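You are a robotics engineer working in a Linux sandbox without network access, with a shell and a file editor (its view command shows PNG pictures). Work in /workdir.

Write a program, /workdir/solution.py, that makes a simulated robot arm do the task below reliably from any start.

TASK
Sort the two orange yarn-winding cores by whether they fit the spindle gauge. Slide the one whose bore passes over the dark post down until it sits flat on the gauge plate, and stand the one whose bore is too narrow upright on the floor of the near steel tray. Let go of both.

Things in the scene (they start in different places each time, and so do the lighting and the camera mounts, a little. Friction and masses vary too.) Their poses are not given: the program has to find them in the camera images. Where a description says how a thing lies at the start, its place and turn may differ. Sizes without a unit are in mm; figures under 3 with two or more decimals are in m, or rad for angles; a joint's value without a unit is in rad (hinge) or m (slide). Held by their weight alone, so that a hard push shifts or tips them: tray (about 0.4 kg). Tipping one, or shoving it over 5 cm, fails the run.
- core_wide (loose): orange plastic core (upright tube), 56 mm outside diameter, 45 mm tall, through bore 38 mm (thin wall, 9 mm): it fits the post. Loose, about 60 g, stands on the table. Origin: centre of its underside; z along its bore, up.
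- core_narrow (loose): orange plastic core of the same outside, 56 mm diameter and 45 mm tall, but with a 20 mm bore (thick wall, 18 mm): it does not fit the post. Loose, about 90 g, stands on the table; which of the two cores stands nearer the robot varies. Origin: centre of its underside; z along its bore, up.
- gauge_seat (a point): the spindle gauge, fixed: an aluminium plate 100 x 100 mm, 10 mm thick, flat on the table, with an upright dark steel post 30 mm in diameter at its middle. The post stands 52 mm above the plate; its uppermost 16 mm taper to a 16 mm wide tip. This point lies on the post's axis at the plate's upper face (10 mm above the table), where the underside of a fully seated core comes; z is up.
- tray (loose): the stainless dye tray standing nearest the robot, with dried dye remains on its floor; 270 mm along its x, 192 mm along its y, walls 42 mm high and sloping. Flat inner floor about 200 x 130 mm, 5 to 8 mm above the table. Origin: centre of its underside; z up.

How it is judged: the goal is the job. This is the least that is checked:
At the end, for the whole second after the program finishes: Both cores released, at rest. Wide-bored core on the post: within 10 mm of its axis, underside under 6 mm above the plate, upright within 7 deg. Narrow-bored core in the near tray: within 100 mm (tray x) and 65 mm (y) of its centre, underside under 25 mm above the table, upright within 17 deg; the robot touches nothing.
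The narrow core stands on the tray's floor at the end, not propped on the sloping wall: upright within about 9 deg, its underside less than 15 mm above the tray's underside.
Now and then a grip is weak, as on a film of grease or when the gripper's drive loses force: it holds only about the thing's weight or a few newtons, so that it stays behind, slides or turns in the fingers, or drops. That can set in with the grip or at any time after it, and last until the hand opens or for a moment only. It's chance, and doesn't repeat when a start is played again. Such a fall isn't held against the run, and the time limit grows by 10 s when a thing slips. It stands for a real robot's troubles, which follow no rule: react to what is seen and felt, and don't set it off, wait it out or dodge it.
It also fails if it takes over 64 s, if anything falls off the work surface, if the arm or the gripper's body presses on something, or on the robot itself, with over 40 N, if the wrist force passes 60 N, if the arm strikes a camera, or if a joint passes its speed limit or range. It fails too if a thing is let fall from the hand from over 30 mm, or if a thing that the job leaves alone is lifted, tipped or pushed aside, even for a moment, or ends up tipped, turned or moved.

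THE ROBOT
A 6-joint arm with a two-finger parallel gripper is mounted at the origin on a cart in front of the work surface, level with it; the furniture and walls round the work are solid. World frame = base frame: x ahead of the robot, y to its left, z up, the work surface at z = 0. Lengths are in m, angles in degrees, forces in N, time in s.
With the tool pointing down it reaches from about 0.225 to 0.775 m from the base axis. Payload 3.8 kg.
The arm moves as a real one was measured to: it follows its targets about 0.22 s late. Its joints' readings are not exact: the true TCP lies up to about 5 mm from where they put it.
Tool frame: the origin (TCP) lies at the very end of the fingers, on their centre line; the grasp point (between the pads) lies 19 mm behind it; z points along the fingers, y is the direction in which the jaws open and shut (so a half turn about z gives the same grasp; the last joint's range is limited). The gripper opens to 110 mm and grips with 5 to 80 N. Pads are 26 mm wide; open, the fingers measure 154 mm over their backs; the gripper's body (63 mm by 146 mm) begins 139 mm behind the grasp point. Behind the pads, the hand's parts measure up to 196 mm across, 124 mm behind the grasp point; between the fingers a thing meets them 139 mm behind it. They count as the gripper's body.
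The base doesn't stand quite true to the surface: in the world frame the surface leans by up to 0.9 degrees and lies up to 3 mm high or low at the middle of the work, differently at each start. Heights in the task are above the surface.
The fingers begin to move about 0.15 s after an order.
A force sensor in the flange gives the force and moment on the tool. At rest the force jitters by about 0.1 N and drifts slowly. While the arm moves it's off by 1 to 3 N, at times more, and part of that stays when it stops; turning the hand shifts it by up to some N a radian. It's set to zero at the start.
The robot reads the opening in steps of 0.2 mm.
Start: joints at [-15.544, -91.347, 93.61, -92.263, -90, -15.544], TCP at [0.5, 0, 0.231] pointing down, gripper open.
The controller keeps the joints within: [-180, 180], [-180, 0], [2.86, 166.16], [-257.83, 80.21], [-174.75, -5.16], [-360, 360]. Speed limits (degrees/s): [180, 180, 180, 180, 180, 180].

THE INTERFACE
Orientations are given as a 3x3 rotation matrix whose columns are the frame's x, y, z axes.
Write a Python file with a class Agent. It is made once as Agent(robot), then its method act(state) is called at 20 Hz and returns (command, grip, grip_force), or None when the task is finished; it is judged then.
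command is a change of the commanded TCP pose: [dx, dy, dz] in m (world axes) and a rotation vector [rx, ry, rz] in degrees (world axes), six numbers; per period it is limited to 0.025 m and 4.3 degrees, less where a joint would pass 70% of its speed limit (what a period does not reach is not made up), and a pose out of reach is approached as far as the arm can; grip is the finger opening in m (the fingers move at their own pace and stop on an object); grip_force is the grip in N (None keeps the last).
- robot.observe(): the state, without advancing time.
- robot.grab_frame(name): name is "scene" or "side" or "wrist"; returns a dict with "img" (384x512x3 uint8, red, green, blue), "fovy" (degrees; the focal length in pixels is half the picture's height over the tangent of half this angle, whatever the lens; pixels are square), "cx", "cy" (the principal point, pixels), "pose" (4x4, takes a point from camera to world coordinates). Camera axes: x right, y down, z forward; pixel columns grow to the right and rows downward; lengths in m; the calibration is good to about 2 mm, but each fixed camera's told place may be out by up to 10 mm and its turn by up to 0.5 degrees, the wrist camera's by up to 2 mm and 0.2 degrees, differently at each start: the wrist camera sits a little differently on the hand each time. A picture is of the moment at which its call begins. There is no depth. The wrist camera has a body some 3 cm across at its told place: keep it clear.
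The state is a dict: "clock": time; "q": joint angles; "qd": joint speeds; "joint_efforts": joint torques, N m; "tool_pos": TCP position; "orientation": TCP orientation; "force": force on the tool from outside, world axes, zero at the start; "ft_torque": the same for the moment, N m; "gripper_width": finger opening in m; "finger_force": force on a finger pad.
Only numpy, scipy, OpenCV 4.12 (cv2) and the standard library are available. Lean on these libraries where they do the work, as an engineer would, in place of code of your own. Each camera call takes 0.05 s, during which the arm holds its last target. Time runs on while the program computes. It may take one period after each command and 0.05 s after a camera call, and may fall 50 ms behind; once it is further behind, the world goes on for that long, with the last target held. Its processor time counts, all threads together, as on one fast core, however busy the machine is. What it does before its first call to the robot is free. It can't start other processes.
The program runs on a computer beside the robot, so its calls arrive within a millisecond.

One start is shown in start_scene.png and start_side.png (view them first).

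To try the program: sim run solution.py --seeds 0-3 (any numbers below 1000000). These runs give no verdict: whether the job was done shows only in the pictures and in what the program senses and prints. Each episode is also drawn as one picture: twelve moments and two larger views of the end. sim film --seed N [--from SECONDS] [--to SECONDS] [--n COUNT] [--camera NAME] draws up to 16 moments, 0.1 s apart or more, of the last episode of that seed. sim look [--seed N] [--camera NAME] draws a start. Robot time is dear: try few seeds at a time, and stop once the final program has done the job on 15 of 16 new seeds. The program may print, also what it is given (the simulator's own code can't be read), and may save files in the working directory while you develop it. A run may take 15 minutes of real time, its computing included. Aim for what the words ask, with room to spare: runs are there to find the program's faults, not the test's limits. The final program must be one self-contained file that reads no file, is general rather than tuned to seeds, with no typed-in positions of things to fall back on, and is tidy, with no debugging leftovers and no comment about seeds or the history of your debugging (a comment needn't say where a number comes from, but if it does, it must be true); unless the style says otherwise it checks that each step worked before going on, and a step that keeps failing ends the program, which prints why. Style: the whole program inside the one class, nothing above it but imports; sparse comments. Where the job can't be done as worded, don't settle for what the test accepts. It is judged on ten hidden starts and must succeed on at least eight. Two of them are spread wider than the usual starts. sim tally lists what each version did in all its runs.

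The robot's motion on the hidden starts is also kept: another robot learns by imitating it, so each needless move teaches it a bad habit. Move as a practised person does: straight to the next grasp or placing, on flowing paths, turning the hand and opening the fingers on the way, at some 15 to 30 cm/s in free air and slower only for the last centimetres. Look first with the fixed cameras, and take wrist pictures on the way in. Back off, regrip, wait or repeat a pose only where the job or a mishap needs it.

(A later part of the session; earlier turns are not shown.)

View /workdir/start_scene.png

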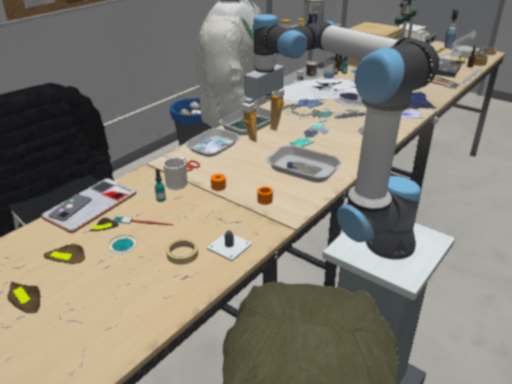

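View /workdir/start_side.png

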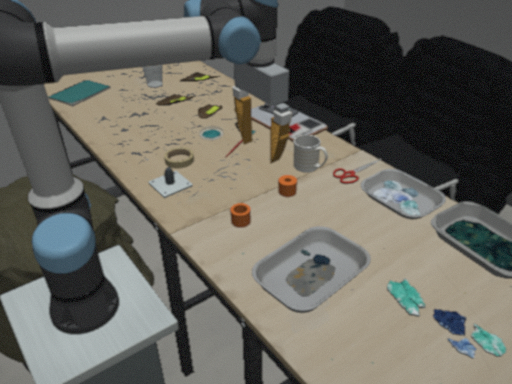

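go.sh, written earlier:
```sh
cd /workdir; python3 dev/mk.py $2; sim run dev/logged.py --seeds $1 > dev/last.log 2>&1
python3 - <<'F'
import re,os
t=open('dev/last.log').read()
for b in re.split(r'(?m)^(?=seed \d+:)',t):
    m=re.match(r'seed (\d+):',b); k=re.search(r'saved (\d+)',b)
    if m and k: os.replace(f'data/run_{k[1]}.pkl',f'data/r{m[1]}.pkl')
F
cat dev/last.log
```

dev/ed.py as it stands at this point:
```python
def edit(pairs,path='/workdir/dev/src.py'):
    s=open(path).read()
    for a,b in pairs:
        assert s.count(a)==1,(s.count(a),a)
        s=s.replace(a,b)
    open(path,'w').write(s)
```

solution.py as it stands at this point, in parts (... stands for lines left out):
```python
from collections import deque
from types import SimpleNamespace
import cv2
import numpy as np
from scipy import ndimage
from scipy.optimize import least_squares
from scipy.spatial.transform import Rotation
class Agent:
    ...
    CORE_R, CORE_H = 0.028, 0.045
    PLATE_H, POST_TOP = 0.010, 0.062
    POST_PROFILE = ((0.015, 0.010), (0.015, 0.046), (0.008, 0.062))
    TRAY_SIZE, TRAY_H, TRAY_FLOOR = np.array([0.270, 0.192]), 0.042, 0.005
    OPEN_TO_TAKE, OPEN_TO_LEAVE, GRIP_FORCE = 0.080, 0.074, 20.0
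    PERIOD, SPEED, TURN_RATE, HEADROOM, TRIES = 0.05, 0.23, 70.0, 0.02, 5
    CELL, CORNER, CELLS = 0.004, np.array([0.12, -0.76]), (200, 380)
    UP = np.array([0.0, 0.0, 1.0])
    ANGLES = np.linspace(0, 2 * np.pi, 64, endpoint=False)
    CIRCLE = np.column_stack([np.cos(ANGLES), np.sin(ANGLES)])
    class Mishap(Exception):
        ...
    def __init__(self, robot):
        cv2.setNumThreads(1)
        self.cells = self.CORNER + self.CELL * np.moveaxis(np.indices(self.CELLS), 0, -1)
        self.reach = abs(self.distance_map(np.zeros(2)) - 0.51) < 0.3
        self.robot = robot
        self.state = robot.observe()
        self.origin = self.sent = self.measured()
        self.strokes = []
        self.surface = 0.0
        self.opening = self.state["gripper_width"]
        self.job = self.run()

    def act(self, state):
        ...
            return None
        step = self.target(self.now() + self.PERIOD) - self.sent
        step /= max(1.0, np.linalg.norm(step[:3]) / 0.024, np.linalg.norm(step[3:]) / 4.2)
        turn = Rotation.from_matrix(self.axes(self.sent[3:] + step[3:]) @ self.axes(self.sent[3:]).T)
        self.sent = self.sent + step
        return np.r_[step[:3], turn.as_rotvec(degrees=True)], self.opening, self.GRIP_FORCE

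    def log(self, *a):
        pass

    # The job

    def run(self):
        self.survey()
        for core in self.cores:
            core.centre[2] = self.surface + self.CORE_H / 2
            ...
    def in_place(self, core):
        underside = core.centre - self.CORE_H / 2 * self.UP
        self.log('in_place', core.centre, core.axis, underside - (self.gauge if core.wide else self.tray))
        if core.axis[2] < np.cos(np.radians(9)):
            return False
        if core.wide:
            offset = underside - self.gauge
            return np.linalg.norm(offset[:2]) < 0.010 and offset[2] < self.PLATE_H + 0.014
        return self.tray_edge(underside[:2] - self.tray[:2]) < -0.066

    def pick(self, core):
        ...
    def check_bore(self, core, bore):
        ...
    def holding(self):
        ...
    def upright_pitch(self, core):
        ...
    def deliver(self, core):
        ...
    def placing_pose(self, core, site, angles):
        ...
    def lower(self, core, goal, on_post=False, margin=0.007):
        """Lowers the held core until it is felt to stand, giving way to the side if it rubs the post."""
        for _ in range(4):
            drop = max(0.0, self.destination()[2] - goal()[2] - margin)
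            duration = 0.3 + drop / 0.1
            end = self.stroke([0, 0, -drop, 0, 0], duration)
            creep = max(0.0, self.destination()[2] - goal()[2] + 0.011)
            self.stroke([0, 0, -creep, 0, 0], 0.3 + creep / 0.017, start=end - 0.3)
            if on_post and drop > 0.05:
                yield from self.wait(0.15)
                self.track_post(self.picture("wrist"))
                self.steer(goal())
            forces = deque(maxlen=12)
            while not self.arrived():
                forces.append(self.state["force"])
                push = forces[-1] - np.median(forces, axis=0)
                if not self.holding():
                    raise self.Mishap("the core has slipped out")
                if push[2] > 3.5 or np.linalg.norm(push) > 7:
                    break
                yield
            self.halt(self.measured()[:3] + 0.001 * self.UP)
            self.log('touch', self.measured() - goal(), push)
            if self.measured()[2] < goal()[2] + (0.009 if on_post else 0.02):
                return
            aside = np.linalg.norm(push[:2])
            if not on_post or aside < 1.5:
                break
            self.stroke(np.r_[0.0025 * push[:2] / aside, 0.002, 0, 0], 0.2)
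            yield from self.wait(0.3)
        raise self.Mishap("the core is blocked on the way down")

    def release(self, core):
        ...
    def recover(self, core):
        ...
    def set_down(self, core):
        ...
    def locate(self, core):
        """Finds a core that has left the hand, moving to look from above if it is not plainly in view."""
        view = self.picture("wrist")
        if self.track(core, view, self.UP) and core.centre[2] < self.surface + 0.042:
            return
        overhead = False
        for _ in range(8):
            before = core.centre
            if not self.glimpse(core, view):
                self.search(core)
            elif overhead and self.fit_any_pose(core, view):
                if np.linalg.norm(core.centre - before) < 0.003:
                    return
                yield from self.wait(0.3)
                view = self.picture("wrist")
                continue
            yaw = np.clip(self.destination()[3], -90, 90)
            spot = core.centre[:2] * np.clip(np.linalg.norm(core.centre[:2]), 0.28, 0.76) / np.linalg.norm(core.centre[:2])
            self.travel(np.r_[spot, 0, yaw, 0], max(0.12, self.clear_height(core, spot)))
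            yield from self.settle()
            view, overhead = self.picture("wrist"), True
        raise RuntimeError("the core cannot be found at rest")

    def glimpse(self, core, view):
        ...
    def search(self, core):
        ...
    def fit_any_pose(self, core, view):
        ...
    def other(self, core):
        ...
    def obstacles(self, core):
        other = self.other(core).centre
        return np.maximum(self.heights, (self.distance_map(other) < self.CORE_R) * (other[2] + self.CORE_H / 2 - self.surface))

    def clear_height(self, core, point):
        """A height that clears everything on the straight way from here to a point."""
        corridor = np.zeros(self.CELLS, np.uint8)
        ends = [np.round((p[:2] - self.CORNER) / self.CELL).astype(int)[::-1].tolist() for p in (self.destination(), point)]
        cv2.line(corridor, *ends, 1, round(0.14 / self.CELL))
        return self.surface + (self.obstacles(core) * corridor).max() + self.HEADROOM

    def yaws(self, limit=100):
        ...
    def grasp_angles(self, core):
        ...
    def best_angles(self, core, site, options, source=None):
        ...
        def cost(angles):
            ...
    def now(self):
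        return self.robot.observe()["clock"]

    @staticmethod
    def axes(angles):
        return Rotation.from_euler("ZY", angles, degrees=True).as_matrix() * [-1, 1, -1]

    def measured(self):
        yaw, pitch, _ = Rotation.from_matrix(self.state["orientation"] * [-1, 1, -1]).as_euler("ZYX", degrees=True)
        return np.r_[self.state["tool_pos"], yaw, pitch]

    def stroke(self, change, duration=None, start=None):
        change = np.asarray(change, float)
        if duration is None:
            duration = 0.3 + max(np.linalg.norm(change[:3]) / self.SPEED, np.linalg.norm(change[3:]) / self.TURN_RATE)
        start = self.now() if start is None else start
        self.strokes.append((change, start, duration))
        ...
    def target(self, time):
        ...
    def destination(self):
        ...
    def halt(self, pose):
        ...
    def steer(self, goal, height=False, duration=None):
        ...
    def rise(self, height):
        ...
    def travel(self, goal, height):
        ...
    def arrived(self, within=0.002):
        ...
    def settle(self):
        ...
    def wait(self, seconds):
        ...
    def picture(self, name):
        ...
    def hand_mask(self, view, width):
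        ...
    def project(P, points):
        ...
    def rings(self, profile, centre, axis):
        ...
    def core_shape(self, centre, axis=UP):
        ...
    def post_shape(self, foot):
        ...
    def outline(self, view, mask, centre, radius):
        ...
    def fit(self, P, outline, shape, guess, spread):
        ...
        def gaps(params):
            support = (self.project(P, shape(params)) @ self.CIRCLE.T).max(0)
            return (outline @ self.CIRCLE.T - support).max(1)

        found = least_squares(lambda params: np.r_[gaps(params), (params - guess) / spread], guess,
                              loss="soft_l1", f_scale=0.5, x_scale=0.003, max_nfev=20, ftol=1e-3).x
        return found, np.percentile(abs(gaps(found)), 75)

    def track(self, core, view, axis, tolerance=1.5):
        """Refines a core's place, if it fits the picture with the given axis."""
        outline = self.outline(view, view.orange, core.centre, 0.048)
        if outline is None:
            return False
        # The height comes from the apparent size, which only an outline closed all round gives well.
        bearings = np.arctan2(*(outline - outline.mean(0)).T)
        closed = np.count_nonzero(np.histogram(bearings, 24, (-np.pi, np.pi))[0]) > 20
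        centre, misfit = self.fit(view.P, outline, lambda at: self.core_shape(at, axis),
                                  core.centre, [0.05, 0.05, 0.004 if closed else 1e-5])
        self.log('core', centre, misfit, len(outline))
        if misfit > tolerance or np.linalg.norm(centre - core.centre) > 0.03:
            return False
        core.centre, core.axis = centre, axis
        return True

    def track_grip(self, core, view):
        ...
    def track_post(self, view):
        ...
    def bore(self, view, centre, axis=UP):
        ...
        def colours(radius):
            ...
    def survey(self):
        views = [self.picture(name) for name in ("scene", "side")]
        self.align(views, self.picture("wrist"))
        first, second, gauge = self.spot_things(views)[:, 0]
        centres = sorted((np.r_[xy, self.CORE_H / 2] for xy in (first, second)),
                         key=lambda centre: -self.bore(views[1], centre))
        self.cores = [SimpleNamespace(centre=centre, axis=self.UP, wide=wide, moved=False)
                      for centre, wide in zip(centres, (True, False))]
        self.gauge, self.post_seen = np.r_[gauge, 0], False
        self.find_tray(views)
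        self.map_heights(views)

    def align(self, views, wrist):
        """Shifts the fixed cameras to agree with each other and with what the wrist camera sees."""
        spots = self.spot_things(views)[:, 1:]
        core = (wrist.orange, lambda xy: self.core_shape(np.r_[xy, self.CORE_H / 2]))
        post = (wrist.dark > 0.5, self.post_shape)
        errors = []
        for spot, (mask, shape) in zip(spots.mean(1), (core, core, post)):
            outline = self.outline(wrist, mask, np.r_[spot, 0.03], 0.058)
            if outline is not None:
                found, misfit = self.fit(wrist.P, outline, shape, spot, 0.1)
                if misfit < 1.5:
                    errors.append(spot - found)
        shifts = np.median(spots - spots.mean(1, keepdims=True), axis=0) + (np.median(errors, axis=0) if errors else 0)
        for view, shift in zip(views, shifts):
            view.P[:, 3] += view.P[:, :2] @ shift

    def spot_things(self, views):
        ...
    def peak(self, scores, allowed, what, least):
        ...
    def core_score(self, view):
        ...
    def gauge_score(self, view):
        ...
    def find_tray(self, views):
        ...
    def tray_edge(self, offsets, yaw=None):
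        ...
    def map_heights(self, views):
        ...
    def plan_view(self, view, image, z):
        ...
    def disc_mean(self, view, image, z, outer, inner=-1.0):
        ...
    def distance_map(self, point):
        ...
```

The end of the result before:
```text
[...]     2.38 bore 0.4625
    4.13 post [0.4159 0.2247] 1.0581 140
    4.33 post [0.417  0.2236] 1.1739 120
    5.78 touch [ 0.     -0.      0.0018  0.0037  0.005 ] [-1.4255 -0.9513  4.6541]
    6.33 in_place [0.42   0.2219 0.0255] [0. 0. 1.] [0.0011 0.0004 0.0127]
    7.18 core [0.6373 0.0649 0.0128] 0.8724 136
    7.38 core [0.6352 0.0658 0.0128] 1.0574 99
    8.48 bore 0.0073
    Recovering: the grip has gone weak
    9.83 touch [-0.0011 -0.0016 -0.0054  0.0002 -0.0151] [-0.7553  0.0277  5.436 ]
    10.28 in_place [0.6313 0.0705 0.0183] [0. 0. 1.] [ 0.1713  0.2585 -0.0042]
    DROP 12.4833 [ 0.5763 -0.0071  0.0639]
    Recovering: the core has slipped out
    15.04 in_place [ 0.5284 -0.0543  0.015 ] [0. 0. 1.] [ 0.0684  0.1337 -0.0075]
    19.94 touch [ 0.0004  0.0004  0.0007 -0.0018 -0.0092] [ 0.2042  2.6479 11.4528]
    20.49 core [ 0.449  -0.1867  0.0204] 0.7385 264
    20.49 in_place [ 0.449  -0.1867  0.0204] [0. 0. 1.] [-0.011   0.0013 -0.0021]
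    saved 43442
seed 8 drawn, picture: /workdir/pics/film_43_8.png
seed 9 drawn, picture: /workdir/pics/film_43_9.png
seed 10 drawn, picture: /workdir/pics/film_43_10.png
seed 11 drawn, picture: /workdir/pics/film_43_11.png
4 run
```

```bash
cd /workdir; python3 - <<'E'
import sys; sys.path.insert(0,'dev')
from ed import edit
edit([
("""            aside = push[:2] / np.linalg.norm(push[:2]) if on_post and np.linalg.norm(push[:2]) > 1.5 else np.zeros(2)
            self.stroke(np.r_[0.0025 * aside, 0.002, 0, 0], 0.2)
""","""            sideways = np.linalg.norm(push[:2])
            if push[2] > max(8, 2 * sideways):
                break
            self.stroke(np.r_[0.003 * push[:2] / max(sideways, 5), 0.002, 0, 0], 0.2)
"""),
("""        if self.track(core, view, self.UP, np.clip(1.3 * misfit, 0.8, 1.5)):
            return True
""",""),
("elif overhead and self.fit_any_pose(core, view):","elif overhead and (self.track(core, view, self.UP) or self.fit_any_pose(core, view)):"),
("def track(self, core, view, axis, tolerance=1.5):","def track(self, core, view, axis):"),
("misfit > tolerance","misfit > 1.5"),
("            core.centre = np.r_[min(spots, key=lambda spot: np.linalg.norm(spot - view.hand[:2, 3])), 0.03]",
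 "            spot = min(spots, key=lambda spot: np.linalg.norm(spot - view.hand[:2, 3]))\n            core.centre = np.r_[spot, self.surface + 0.025]"),
])
E
echo '{"41856":["tray",0.04,"ends"],"43442":["tray",0.06,"ends"]}' > dev/plan.json
bash dev/go.sh 10-11 dev/drop.py | grep -vE '^ +[0-9.]+ (core|grip|post) .* 0\.[0-6][0-9]* [0-9]+$'
```

```text
seed 10: ran (37.49 s, 0.54 s of it while the program computed)
  peaks (forces smoothed over 0.04 s; joint_speed as a share of its limit): {'wrist_N': 25.28, 'joint_speed': 0.4}
  printed:
    plan ['tray', 0.04, 'ends']
    2.61 bore 0.4183
    6.11 touch [ 0.     -0.      0.0046  0.0189  0.0035] [-3.5211 -2.1945 16.5236]
    6.66 in_place [0.4388 0.3141 0.0332] [0. 0. 1.] [0.0012 0.0005 0.0148]
    9.56 bore 0.0171
    DROP 10.9583 [ 0.5612 -0.1453  0.0726]
    11.31 grip [0.0035 0.0026 0.0492] 5.0564 221
    Recovering: the core has slipped out
    12.76 core [ 0.465  -0.2522  0.0245] 3.1869 194
    12.86 any [ 0.4635 -0.2533  0.024 ] [-0.2325  0.9694  0.0789] 0.2687
    13.16 core [ 0.4637 -0.2522  0.0255] 3.1806 194
    13.26 any [ 0.4622 -0.2533  0.0252] [ 0.234  -0.9698 -0.0691] 0.2544
    13.26 in_place [ 0.4622 -0.2533  0.0252] [-0.234   0.9698  0.0691] [-0.0138  0.0227  0.0027]
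    18.86 touch [ 0.     -0.      0.0028  0.0018 -0.0141] [-0.5629  1.6464  6.8177]
    19.36 core [ 0.4613 -0.0854  0.0089] 4.5395 303
    20.51 core [ 0.4622 -0.0857  0.006 ] 3.5205 203
    20.61 any [ 0.4651 -0.086   0.0251] [ 0.2382 -0.9711 -0.014 ] 0.1517
    20.91 core [ 0.4626 -0.0857  0.007 ] 3.5488 202
    20.99 any [ 0.4652 -0.0862  0.0253] [ 0.242  -0.9703 -0.0061] 0.1681
    20.99 in_place [ 0.4652 -0.0862  0.0253] [-0.242   0.9703  0.0061] [-0.0108  0.1898  0.0028]
    28.74 touch [-0.      0.      0.0059 -0.0015  0.0051] [-0.571  -1.2785  6.6082]
    29.19 in_place [ 0.4708 -0.0923  0.0225] [0. 0. 1.] [-0.0052  0.1837 -0.    ]
    35.09 touch [-0.0001 -0.0001  0.0015 -0.0005  0.0174] [0.0195 0.9418 4.5956]
    35.64 core [ 0.4651 -0.2769  0.0253] 0.8069 227
    35.64 in_place [ 0.4651 -0.2769  0.0253] [0. 0. 1.] [-0.0109 -0.0009  0.0028]
    saved 41856
seed 11: ran (36.53 s, 0.57 s of it while the program computed)
  peaks (forces smoothed over 0.04 s; joint_speed as a share of its limit): {'wrist_N': 25.68, 'joint_speed': 0.33}
  printed:
    plan ['tray', 0.06, 'ends']
    2.38 bore 0.466
    4.12 post [0.4159 0.2247] 1.0546 140
    4.33 post [0.417  0.2236] 1.1651 120
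    5.78 touch [ 0.     -0.      0.0018  0.0037  0.0054] [-1.6856 -0.9058  5.8075]
    6.33 in_place [0.42   0.2219 0.0255] [0. 0. 1.] [0.0011 0.0004 0.0127]
    7.17 core [0.6374 0.0649 0.0128] 0.9049 137
    7.38 core [0.6352 0.0658 0.0128] 1.0252 100
    8.47 bore 0.0071
    DROP 10.175 [ 0.5483 -0.0464  0.0702]
    Recovering: the core has slipped out
    12.43 core [ 0.4313 -0.2338  0.0131] 3.9977 192
    12.53 any [ 0.4338 -0.2325  0.0293] [ 0.9981 -0.0518 -0.0324] 0.1455
    12.83 core [ 0.4316 -0.2335  0.0141] 4.0143 192
    12.93 any [ 0.4339 -0.2323  0.0296] [-0.9981  0.0517  0.0321] 0.1508
    12.93 in_place [ 0.4339 -0.2323  0.0296] [-0.9981  0.0517  0.0321] [-0.0261 -0.0443  0.0071]
    17.63 touch [-0.0001 -0.0001  0.0028  0.0019 -0.0035] [-0.7879  0.285   7.3454]
    18.13 core [ 0.4019 -0.3792  0.0054] 4.8646 302
    19.28 core [ 0.4025 -0.3763  0.002 ] 3.4303 202
    19.38 any [ 0.4046 -0.374   0.0203] [ 0.9984 -0.0311  0.047 ] 0.1858
    19.68 core [ 0.4026 -0.3765  0.0021] 3.5084 201
    19.77 any [ 0.4047 -0.3743  0.0201] [ 0.9984 -0.0315  0.0468] 0.1594
    19.77 in_place [ 0.4047 -0.3743  0.0201] [ 0.9984 -0.0315  0.0468] [-0.0553 -0.1863 -0.0024]
    21.82 core [ 0.4051 -0.3724  0.0221] 0.735 199
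    22.02 core [ 0.4051 -0.3721  0.0223] 0.768 217
    27.52 touch [-0.0001 -0.      0.0092  0.0103  0.001 ] [-1.8724  0.334   4.7049]
    28.07 in_place [ 0.4057 -0.371   0.0222] [0. 0. 1.] [-0.0543 -0.183  -0.0003]
    34.12 touch [ 0.0001  0.0001  0.0014  0.0009 -0.0118] [0.3181 0.9871 6.417 ]
    34.67 core [ 0.448  -0.1867  0.0202] 0.8738 257
    34.67 in_place [ 0.448  -0.1867  0.0202] [0. 0. 1.] [-0.012   0.0013 -0.0023]
    saved 43442
seed 10 drawn, picture: /workdir/pics/film_45_10.png
seed 11 drawn, picture: /workdir/pics/film_45_11.png
2 run
```

```bash
cd /workdir; python3 - <<'E'
import sys; sys.path.insert(0,'dev')
from ed import edit
edit([
("""            self.rise_clear(core)
        yield from self.settle()
""","""            self.rise_clear(core)
        yield from self.settle()
        print("Both cores are in place.")
"""),
("        self.origin = self.sent = self.measured()\n","""        yaw, pitch, _ = Rotation.from_matrix(self.state["orientation"] * [-1, 1, -1]).as_euler("ZYX", degrees=True)
        self.origin = self.sent = np.r_[self.state["tool_pos"], yaw, pitch]
"""),
("""    def measured(self):
        yaw, pitch, _ = Rotation.from_matrix(self.state["orientation"] * [-1, 1, -1]).as_euler("ZYX", degrees=True)
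        return np.r_[self.state["tool_pos"], yaw, pitch]

""",""),
("self.measured() - goal(), push","self.state['tool_pos'] - goal()[:3], push"),
("""        hue = (redness + 0.2 * np.maximum(value / wood_value - 1, 0) > wood_redness + 0.14) & (redness < 0.8 * view.saturation)
        view.orange = hue & (view.saturation > wood_saturation + 0.2) & ~view.hidden
""","""        not_ochre = redness + 0.2 * np.maximum(value / wood_value - 1, 0) > wood_redness + 0.14
        not_red = redness < 0.8 * view.saturation
        view.orange = (view.saturation > wood_saturation + 0.2) & not_ochre & not_red & ~view.hidden
"""),
("""            spot = core.centre[:2] * np.clip(np.linalg.norm(core.centre[:2]), 0.28, 0.76) / np.linalg.norm(core.centre[:2])
""","""            radius = np.linalg.norm(core.centre[:2])
            spot = core.centre[:2] * np.clip(radius, 0.28, 0.76) / radius
"""),
("""        return np.maximum(self.heights, (self.distance_map(other) < self.CORE_R) * (other[2] + self.CORE_H / 2 - self.surface))
""","""        top = other[2] + self.CORE_H / 2 - self.surface
        return np.maximum(self.heights, top * (self.distance_map(other) < self.CORE_R))
"""),
("""        ends = [np.round((p[:2] - self.CORNER) / self.CELL).astype(int)[::-1].tolist() for p in (self.destination(), point)]
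        cv2.line(corridor, *ends, 1,""","""        ends = np.round(([self.destination()[:2], point[:2]] - self.CORNER) / self.CELL).astype(int)
        cv2.line(corridor, *ends[:, ::-1].tolist(), 1,"""),
("""        yield from self.lower(core, lambda: self.placing_pose(core, site, angles), slow_from=0.012, overrun=0.007 + slid)
""","""        yield from self.lower(core, lambda: self.placing_pose(core, site, angles),
                              slow_from=0.012, overrun=0.007 + slid)
"""),
("""        shifts = np.median(spots - spots.mean(1, keepdims=True), axis=0) + (np.median(errors, axis=0) if errors else 0)
""","""        shifts = np.median(spots - spots.mean(1, keepdims=True), axis=0)
        if errors:
            shifts += np.median(errors, axis=0)
"""),
("        self.gauge, self.post_seen = np.r_[gauge, 0], False","        self.gauge, self.post_seen = np.r_[gauge, 0], False"),
("""            offset = underside - self.gauge
            return np.linalg.norm(offset[:2]) < 0.010 and offset[2] < self.PLATE_H + 0.012
""","""            on_axis = np.linalg.norm(underside[:2] - self.gauge[:2]) < 0.010
            return on_axis and underside[2] < self.surface + self.PLATE_H + 0.012
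"""),
])
E
cat > dev/final.py <<'E'
import re
s=open('/workdir/dev/src.py').read()
s=s.replace("    def log(self, *a):\n        pass\n\n","")
s=re.sub(r"(?m)^ +self\.log\(.*\n","",s)
open('/workdir/solution.py','w').write(s)
E
python3 dev/final.py; awk 'length>120{print FILENAME": "FNR}' solution.py; wc -l solution.py; sed -n 1,480p solution.py
```

```text
757 solution.py
from collections import deque
from itertools import count
from types import SimpleNamespace

import cv2
import numpy as np
from scipy import ndimage
from scipy.optimize import least_squares
from scipy.spatial.transform import Rotation


class Agent:
    """Sorts two cores: the wide bore onto the gauge post, the narrow bore into the near tray.

    A hand pose is (x, y, z, yaw, pitch) in m and degrees; the pitch is about the jaw axis.
    The steps of the job are generators that yield once per control period.
    """

    CORE_R, CORE_H = 0.028, 0.045
    PLATE_H, POST_TOP = 0.010, 0.062
    POST_PROFILE = ((0.015, 0.010), (0.015, 0.046), (0.008, 0.062))
    TRAY_SIZE, TRAY_H, TRAY_FLOOR = np.array([0.270, 0.192]), 0.042, 0.005
    OPEN_TO_TAKE, OPEN_TO_LEAVE, SHUT = 0.080, 0.074, 0.030
    GRIP_FORCE, GRASP_DEPTH = 20.0, 0.010
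    PERIOD, SPEED, TURN_RATE, HEADROOM, TRIES = 0.05, 0.22, 65.0, 0.02, 5
    CELL, CORNER, CELLS = 0.004, np.array([0.12, -0.76]), (200, 380)
    UP = np.array([0.0, 0.0, 1.0])
    ANGLES = np.linspace(0, 2 * np.pi, 64, endpoint=False)
    CIRCLE = np.column_stack([np.cos(ANGLES), np.sin(ANGLES)])

    class Mishap(Exception):
        """A step went wrong in a way that a new grasp can put right."""

    def __init__(self, robot):
        cv2.setNumThreads(1)
        self.cells = self.CORNER + self.CELL * np.moveaxis(np.indices(self.CELLS), 0, -1)
        self.reach = abs(self.distance_map(np.zeros(2)) - 0.51) < 0.3
        self.robot = robot
        self.state = robot.observe()
        yaw, pitch, _ = Rotation.from_matrix(self.state["orientation"] * [-1, 1, -1]).as_euler("ZYX", degrees=True)
        self.origin = self.sent = np.r_[self.state["tool_pos"], yaw, pitch]
        self.strokes = []
        self.forces, self.recent = deque(maxlen=10), deque(maxlen=10)
        self.surface = 0.0
        self.opening = self.state["gripper_width"]
        self.job = self.run()

    def act(self, state):
        self.state = state
        self.forces.append(state["force"])
        try:
            next(self.job)
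        except StopIteration:
            return None
        except RuntimeError as reason:
            print("Stopped:", reason)
            return None
        return self.command(), self.opening, self.GRIP_FORCE

    # The job

    def run(self):
        self.survey()
        for core in self.cores:
            core.centre[2] = self.surface + self.CORE_H / 2
            for _ in range(self.TRIES):
                try:
                    yield from self.pick(core)
                    yield from self.deliver(core)
                except self.Mishap as mishap:
                    print("Recovering:", mishap)
                    yield from self.recover(core)
                yield from self.locate(core)
                if self.in_place(core):
                    break
            else:
                raise RuntimeError(f"a core is still not in its place after {self.TRIES} tries")
            self.rise_clear(core)
        yield from self.settle()
        print("Both cores are in place.")

    def in_place(self, core):
        underside = core.centre - self.CORE_H / 2 * self.UP
        if core.axis[2] < np.cos(np.radians(7 if core.wide else 9)):
            return False
        if core.wide:
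            on_axis = np.linalg.norm(underside[:2] - self.gauge[:2]) < 0.010
            return on_axis and underside[2] < self.surface + self.PLATE_H + 0.012
        return self.tray_edge(underside[:2] - self.tray[:2]) < -0.066

    def pick(self, core):
        """Flies to the core, correcting the aim from wrist pictures, and comes down around it."""
        angles = self.grasp_angles(core)
        depth = self.GRASP_DEPTH * np.cos(np.radians(angles[1])) * self.axes(angles)[:, 2]
        grasp = lambda: np.r_[core.centre + depth, angles]
        hover = max(self.clear_height(core, core.centre), core.centre[2] + self.CORE_R + self.HEADROOM)
        if np.all(abs(grasp() - self.destination()) < [0.008, 0.008, np.inf, 3, 3]):
            hover = self.destination()[2]
        self.opening = self.OPEN_TO_TAKE
        arrival = self.travel(grasp(), hover)
        bore, descending = None, False
        for tick in count():
            if tick % 3 == 0 and (self.now() < arrival + 0.15 or not descending):
                view = self.picture("wrist")
                if self.track(core, view, core.axis):
                    bore = self.bore(view, core.centre, core.axis)
                    self.steer(grasp(), height=descending)
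            if descending:
                if self.arrived(0.004):
                    break
                if np.linalg.norm(self.push()) > 8:
                    core.blocked_yaws.append(angles[0])
                    raise self.Mishap("the fingers met something on the way down")
            elif bore is not None and self.now() > arrival - (0.1 if core.moved else 0.35):
                descending = True
                drop = abs(self.destination()[2] - grasp()[2])
                self.steer(grasp(), height=True, duration=0.3 + drop / (0.07 if core.moved else 0.13))
            elif self.now() > arrival + 0.5:
                raise self.Mishap("the core is not where it was expected")
            yield
        if not core.moved and self.upright(core):
            self.surface = core.centre[2] - self.CORE_H / 2
            self.check_bore(core, bore)
        yield from self.grip(core)

    def check_bore(self, core, bore):
        """The close view of the bore overrules what the fixed cameras made of it."""
        if core.wide == (bore > 0.15):
            return
        if self.other(core).moved:
            raise RuntimeError("both cores show the same bore")
        for each in self.cores:
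            each.wide = not each.wide

    def grip(self, core):
        turn = self.state["orientation"]
        core.grip = turn.T @ (core.centre - self.state["tool_pos"]) * [1, 0, 1]
        core.grip_axis, core.moved = turn.T @ core.axis, True
        self.opening = self.SHUT
        deadline = self.now() + 0.8
        while not (self.holding() and self.state["finger_force"] > 0.7 * self.GRIP_FORCE):
            if self.now() > deadline:
                self.opening = self.OPEN_TO_TAKE
                raise self.Mishap("the fingers got no firm hold")
            yield
        core.blocked_yaws.clear()

    def holding(self):
        return self.opening == self.SHUT and 0.039 < self.state["gripper_width"] < 0.062

    def upright(self, core):
        return core.axis[2] > 0.999

    def held_by_ends(self, core):
        return abs(core.grip_axis[1]) > 0.7

    def righting_pitch(self, core):
        """The hand's pitch at which the held core stands upright."""
        return 0.0 if self.held_by_ends(core) else np.degrees(np.arctan2(core.grip_axis[0], -core.grip_axis[2]))

    def deliver(self, core):
        pitch = self.righting_pitch(core)
        if abs(pitch) > 10 or self.held_by_ends(core):
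            yield from self.set_down(core)
            return
        if core.wide:
            site = lambda: np.r_[self.gauge[:2], self.surface + self.PLATE_H]
        else:
            site = lambda: np.r_[self.tray_spot[:2], self.surface + self.TRAY_FLOOR]
        angles = self.best_angles(core, site(), [(yaw, pitch) for yaw in self.yaws()], core.centre)
        goal = lambda: self.placing_pose(core, site(), angles)
        yield from self.carry(core, site(), goal)
        if core.wide and not self.post_seen:
            raise self.Mishap("the wrist camera did not find the post")
        yield from self.lower(core, goal, on_post=core.wide)
        yield from self.release(core)
        self.rise_clear(core)
        yield from self.wait(0.3)

    def placing_pose(self, core, site, angles):
        return np.r_[site + self.CORE_H / 2 * self.UP - self.axes(angles) @ core.grip, angles]

    def carry(self, core, site, goal):
        """Flies the core to above its goal, watching the grip and sighting the post on the way."""
        arrival = self.travel(goal(), self.clear_height(core, site) + goal()[2] - site[2])
        first, misses = None, 0
        for tick in count():
            if not self.holding():
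                raise self.Mishap("the core has slipped out")
            if self.state["finger_force"] < 0.4 * self.GRIP_FORCE and self.now() < arrival - 0.8:
                raise self.Mishap("the grip has gone weak")
            if self.now() > arrival - 0.3:
                return
            if tick % 3 == 0:
                view = self.picture("wrist")
                misses = 0 if self.track_grip(core, view) else misses + 1
                if first is None and not misses:
                    first = core.grip
                if misses > 3 or (first is not None and np.linalg.norm(core.grip - first) > 0.006):
                    raise self.Mishap("the core has shifted in the fingers")
                if core.wide:
                    self.track_post(view)
                self.steer(goal())
            yield

    def lower(self, core, goal, on_post=False, slow_from=0.007, overrun=0.011):
        """Lowers the held core until it is felt to stand, giving way to the side if it rubs the post."""
        for attempt in range(4):
            drop = max(0.0, self.destination()[2] - goal()[2] - slow_from)
            end = self.stroke([0, 0, -drop, 0, 0], 0.3 + drop / (0.05 if attempt else 0.1))
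            creep = max(0.0, self.destination()[2] - goal()[2] + overrun)
            self.stroke([0, 0, -creep, 0, 0], 0.3 + creep / 0.018, start=end - 0.3)
            if on_post and not attempt:
                yield from self.wait(0.15)
                self.track_post(self.picture("wrist"))
                self.steer(goal())
            push = np.zeros(3)
            while not (push[2] > 3.5 or np.linalg.norm(push) > 7 or self.arrived()):
                yield
                push = self.push()
                if not self.holding():
                    raise self.Mishap("the core has slipped out")
            self.halt(self.state["tool_pos"] + 0.001 * self.UP)
            if self.state["tool_pos"][2] > goal()[2] + 0.009:
                yield
                self.track_grip(core, self.picture("wrist"))
            if self.state["tool_pos"][2] < goal()[2] + (0.009 if on_post else 0.02):
                return
            sideways = np.linalg.norm(push[:2])
            if push[2] > max(8, 2 * sideways):
                break
            self.stroke(np.r_[0.003 * push[:2] / max(sideways, 5), 0.002, 0, 0], 0.2)
            yield from self.wait(0.4)
        raise self.Mishap("the core is blocked on the way down")

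    def release(self, core):
        core.centre = self.state["tool_pos"] + self.state["orientation"] @ core.grip
        self.opening = self.OPEN_TO_LEAVE
        deadline = self.now() + 1.5
        while self.state["gripper_width"] < self.opening - 0.012:
            if self.now() > deadline:
                raise RuntimeError("the fingers do not open")
            yield

    def rise_clear(self, core):
        self.rise(core.centre[2] + self.CORE_H / 2 + 1.5 * self.HEADROOM)

    # Recovery

    def recover(self, core):
        self.stop()
        if self.holding():
            yield
            self.track_grip(core, self.picture("wrist"))
            try:
                yield from self.set_down(core)
                return
            except self.Mishap as mishap:
                if self.holding():
                    raise RuntimeError(f"the core cannot be set down: {mishap}")
                self.stop()
        self.opening = self.OPEN_TO_TAKE
        yield from self.wait(0.4)

    def stop(self):
        """Ends the move; an empty hand that was going down also draws back a little."""
        here = self.state["tool_pos"]
        back = 0.012 * (self.sent[2] < here[2] and not self.holding())
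        self.halt(np.r_[(here[:2] + self.sent[:2]) / 2, here[2] + back])

    def set_down(self, core):
        """Puts the held core on the nearest free patch, for a new grasp."""
        pitch, here = self.righting_pitch(core), self.destination()
        simple = abs(pitch) < 10 and not self.held_by_ends(core)
        room = ndimage.distance_transform_edt(self.obstacles(core) == 0) * self.CELL
        free = self.table & (room > 0.036) & (abs(self.distance_map(np.zeros(2)) - 0.53) < (0.24 if simple else 0.07))
        if simple and not core.wide:
            free |= self.tray_edge(self.cells - self.tray[:2]) < -0.08
        distance = self.distance_map(here[:3] + self.axes(here[3:]) @ core.grip)
        cell = np.where(free, distance - (0 if simple else 2 * room.clip(0, 0.09)), np.inf).argmin()
        site = np.r_[self.cells.reshape(-1, 2)[cell], self.surface + self.heights.flat[cell]]
        angles = here[3:]
        if not simple or distance.flat[cell] > self.CELL or abs(angles[1] - pitch) > 3:
            angles = self.best_angles(core, site, [(yaw, pitch) for yaw in self.yaws(175)])
            goal = self.placing_pose(core, site, angles)
            arrival = self.travel(goal, self.clear_height(core, site) + goal[2] - site[2] + 0.015)
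            while self.now() < arrival - 0.2:
                if not self.holding():
                    raise self.Mishap("the core has slipped out")
                yield
        slid = max(0.0, core.grip[2] + self.GRASP_DEPTH)
        yield from self.lower(core, lambda: self.placing_pose(core, site, angles),
                              slow_from=0.012, overrun=0.007 + slid)
        yield from self.release(core)
        yield from self.wait(0.2)

    def locate(self, core):
        """Finds a core that has left the hand, moving to look from above if it is not plainly in view."""
        view = self.picture("wrist")
        if self.track(core, view, self.UP) and core.centre[2] < self.surface + 0.042:
            return
        overhead, before = False, np.full(3, np.inf)
        for _ in range(12):
            if not self.glimpse(core, view):
                self.search(core)
            elif overhead and (self.track(core, view, self.UP) or self.fit_any_pose(core, view)):
                if np.linalg.norm(core.centre - before) < 0.003:
                    return
                before = core.centre
                yield from self.wait(0.25)
                view = self.picture("wrist")
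                continue
            yaw = np.clip(self.destination()[3], -90, 90)
            radius = np.linalg.norm(core.centre[:2])
            spot = core.centre[:2] * np.clip(radius, 0.28, 0.76) / radius
            self.travel(np.r_[spot, 0, yaw, 0], max(0.12, self.clear_height(core, spot)))
            yield from self.settle()
            view, overhead = self.picture("wrist"), True
        raise RuntimeError("the core cannot be found at rest")

    def glimpse(self, core, view):
        """Takes the orange blob nearest the hand, the other core aside, for this core."""
        _, _, stats, pixels = cv2.connectedComponentsWithStats(view.orange.astype(np.uint8))
        to_plane = np.linalg.inv(view.P @ [[1, 0, 0], [0, 1, 0], [0, 0, 0.03], [0, 0, 1]])
        spots = [spot for spot, area in zip(cv2.perspectiveTransform(pixels[None], to_plane)[0, 1:], stats[1:, -1])
                 if area > 500 and np.linalg.norm(spot - self.other(core).centre[:2]) > 0.04]
        if spots:
            spot = min(spots, key=lambda spot: np.linalg.norm(spot - view.hand[:2, 3]))
            core.centre = np.r_[spot, self.surface + 0.025]
        return bool(spots)

    def search(self, core):
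        views = [self.picture(name) for name in ("scene", "side")]
        allowed = self.reach & (self.distance_map(self.other(core).centre) > 0.05)
        score = sum(self.core_score(view) for view in views) * allowed
        if score.max() > 0.6:
            core.centre = np.r_[self.cells.reshape(-1, 2)[score.argmax()], self.CORE_H / 2]

    def fit_any_pose(self, core, view):
        outline = self.core_outline(view, core, core.centre)
        if outline is None:
            return False
        axis = lambda params: Rotation.from_rotvec(np.r_[params[3:] / self.CORE_R, 0]).apply(self.UP)
        starts = [(0, 0)] + [tilt * self.CORE_R * way for tilt in (0.5, 1.5) for way in self.CIRCLE[::16]]
        fits = [self.fit(view.P, outline, lambda params: self.core_shape(params[:3], axis(params)),
                         np.r_[core.centre[:2], self.surface + 0.028, start], [0.1, 0.1, 0.01, 0.1, 0.1])
                for start in starts]
        params, misfit = min(fits, key=lambda fit: fit[1])
        if misfit < 1.2:
            core.centre, core.axis = params[:3], axis(params) * np.sign(axis(params)[2])
        return misfit < 1.2

    # Choosing how to hold the hand and how high to fly

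    def other(self, core):
        return self.cores[core is self.cores[0]]

    def obstacles(self, core):
        other = self.other(core).centre
        top = other[2] + self.CORE_H / 2 - self.surface
        return np.maximum(self.heights, top * (self.distance_map(other) < self.CORE_R))

    def clear_height(self, core, point):
        """A height that clears everything on the straight way from here to a point."""
        corridor = np.zeros(self.CELLS, np.uint8)
        ends = np.round(([self.destination()[:2], point[:2]] - self.CORNER) / self.CELL).astype(int)
        cv2.line(corridor, *ends[:, ::-1].tolist(), 1, round(0.14 / self.CELL))
        return self.surface + (self.obstacles(core) * corridor).max() + self.HEADROOM

    def yaws(self, limit=100):
        return np.r_[self.destination()[3], np.arange(-limit, limit + 1, 5.0)]

    def grasp_angles(self, core):
        if self.upright(core):
            return self.best_angles(core, core.centre, [(yaw, 0) for yaw in self.yaws()], core.centre)
        # A leaning core is gripped along its axis. For a lying one the hand leans half way, to turn it up;
        # if that leaves a finger no room, it is first moved by its ends.
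        lying = core.axis[2] < 0.3
        if lying:
            ends = [core.axis, -core.axis]
            core.axis = min(ends, key=lambda end: abs(np.linalg.norm(core.centre[:2] + 0.25 * end[:2]) - 0.5))
        lean = np.degrees(np.arccos(core.axis[2]))
        pitch = lean if lean < 30 else max(30.0, lean / 2)
        heading = np.degrees(np.arctan2(core.axis[1], core.axis[0]))
        options = [(heading, pitch), (heading % 360 - 180, -pitch)]
        blocked = any(abs((yaw - heading + 90) % 180 - 90) < 20 for yaw in core.blocked_yaws)
        if lying and (blocked or self.clearance(self.room(core, core.centre), core.centre, heading) < 0.008):
            options = [(heading % 180 - 90, 0)]
        return self.best_angles(core, core.centre, options)

    def room(self, core, site):
        """Distance to whatever a finger could strike near a site; tall things get a wider berth."""
        heights = self.obstacles(core) * (self.distance_map(site) > 0.02)
        return np.minimum(ndimage.distance_transform_edt(heights < 0.02) * self.CELL,
                          ndimage.distance_transform_edt(heights < 0.08) * self.CELL - 0.03)

    def clearance(self, room, site, yaw):
        fingers = np.array([(x, y) for x in (-0.013, 0, 0.013) for y in (-0.052, -0.04, 0.04, 0.052)])
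        index = (site[:2] + fingers @ self.axes((yaw, 0))[:2, :2].T - self.CORNER) / self.CELL
        return ndimage.map_coordinates(room, index.T, order=1, mode="nearest").min()

    def best_angles(self, core, site, options, source=None):
        """The least turn that leaves the fingers room; a wide core's hand also faces the gauge from `source`."""
        room = self.room(core, site)
        way = self.gauge[:2] - source[:2] if core.wide and source is not None else None
        now = self.destination()[3]

        def cost(angles):
            yaw = angles[0]
            total = abs(yaw - now) / 90 + 200 * max(0, 0.02 - self.clearance(room, site, yaw))
            total += sum(3 * (abs(yaw - blocked) < 25) for blocked in core.blocked_yaws)
            if way is not None:
                total += 1.5 * max(0, 0.45 - np.cos(np.radians(yaw) - np.arctan2(way[1], way[0])))
            if abs(angles[1]) > 10:
                wrist = site[:2] - 0.35 * self.axes(angles)[:2, 2]
                total += 30 * max(0, abs(np.linalg.norm(wrist) - 0.52) - 0.12)
            return total

        return np.array(min(options, key=cost), float)

    # Motion: the target is a sum of smooth strokes that overlap in time

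    def now(self):
        return self.robot.observe()["clock"]

    @staticmethod
    def axes(angles):
        return Rotation.from_euler("ZY", angles, degrees=True).as_matrix() * [-1, 1, -1]

    def push(self):
        """The sudden part of the force on the tool; the sensor's slow errors drop out."""
        return self.forces[-1] - np.median(self.forces, axis=0)

    def command(self):
        step = self.target(self.now() + self.PERIOD) - self.sent
        step /= max(1.0, np.linalg.norm(step[:3]) / 0.022, np.linalg.norm(step[3:] * [1, 2]) / 3.8)
        position, turn = self.sent[:3], self.axes(self.sent[3:])
        self.sent = self.sent + step
        self.recent.append(self.sent)
        # Whatever the controller cut from earlier commands shows at rest, and is made up then.
        if len(self.recent) == self.recent.maxlen and np.ptp(self.recent, axis=0).max() < 1e-6:
            position, turn = self.state["tool_pos"], self.state["orientation"]
            self.recent.clear()
        change = Rotation.from_matrix(self.axes(self.sent[3:]) @ turn.T)
        return np.r_[self.sent[:3] - position, change.as_rotvec(degrees=True)]

    def stroke(self, change, duration=None, start=None):
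        change = np.asarray(change, float)
        if duration is None:
            duration = 0.3 + max(np.linalg.norm(change[:3]) / self.SPEED,
                                 np.linalg.norm(change[3:] * [1, 2]) / self.TURN_RATE)
        start = self.now() if start is None else start
        self.strokes.append((change, start, duration))
        return start + duration

    def target(self, time):
        return self.origin + sum(change * (1 - np.cos(np.pi * np.clip((time - start) / duration, 0, 1))) / 2
                                 for change, start, duration in self.strokes)

    def destination(self):
        return self.target(np.inf)

    def halt(self, position):
        self.origin, self.strokes = np.r_[position, self.sent[3:]], []

    def steer(self, goal, height=False, duration=None):
        change = (goal - self.destination()) * [1, 1, height, 1, 1]
        if np.linalg.norm(change) > 0.0002:
            self.stroke(change, duration)

    def rise(self, height):
        climb = height - self.destination()[2]
        return self.stroke([0, 0, climb, 0, 0]) if climb > 0.004 else self.now()

    def travel(self, goal, height):
        """Sets off for a pose at the given height, climbing first; returns the time of arrival."""
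        start = self.now()
        start += 0.6 * (self.rise(height) - start)
        return self.stroke(np.r_[goal[:2], height, goal[3:]] - self.destination(), start=start)
```

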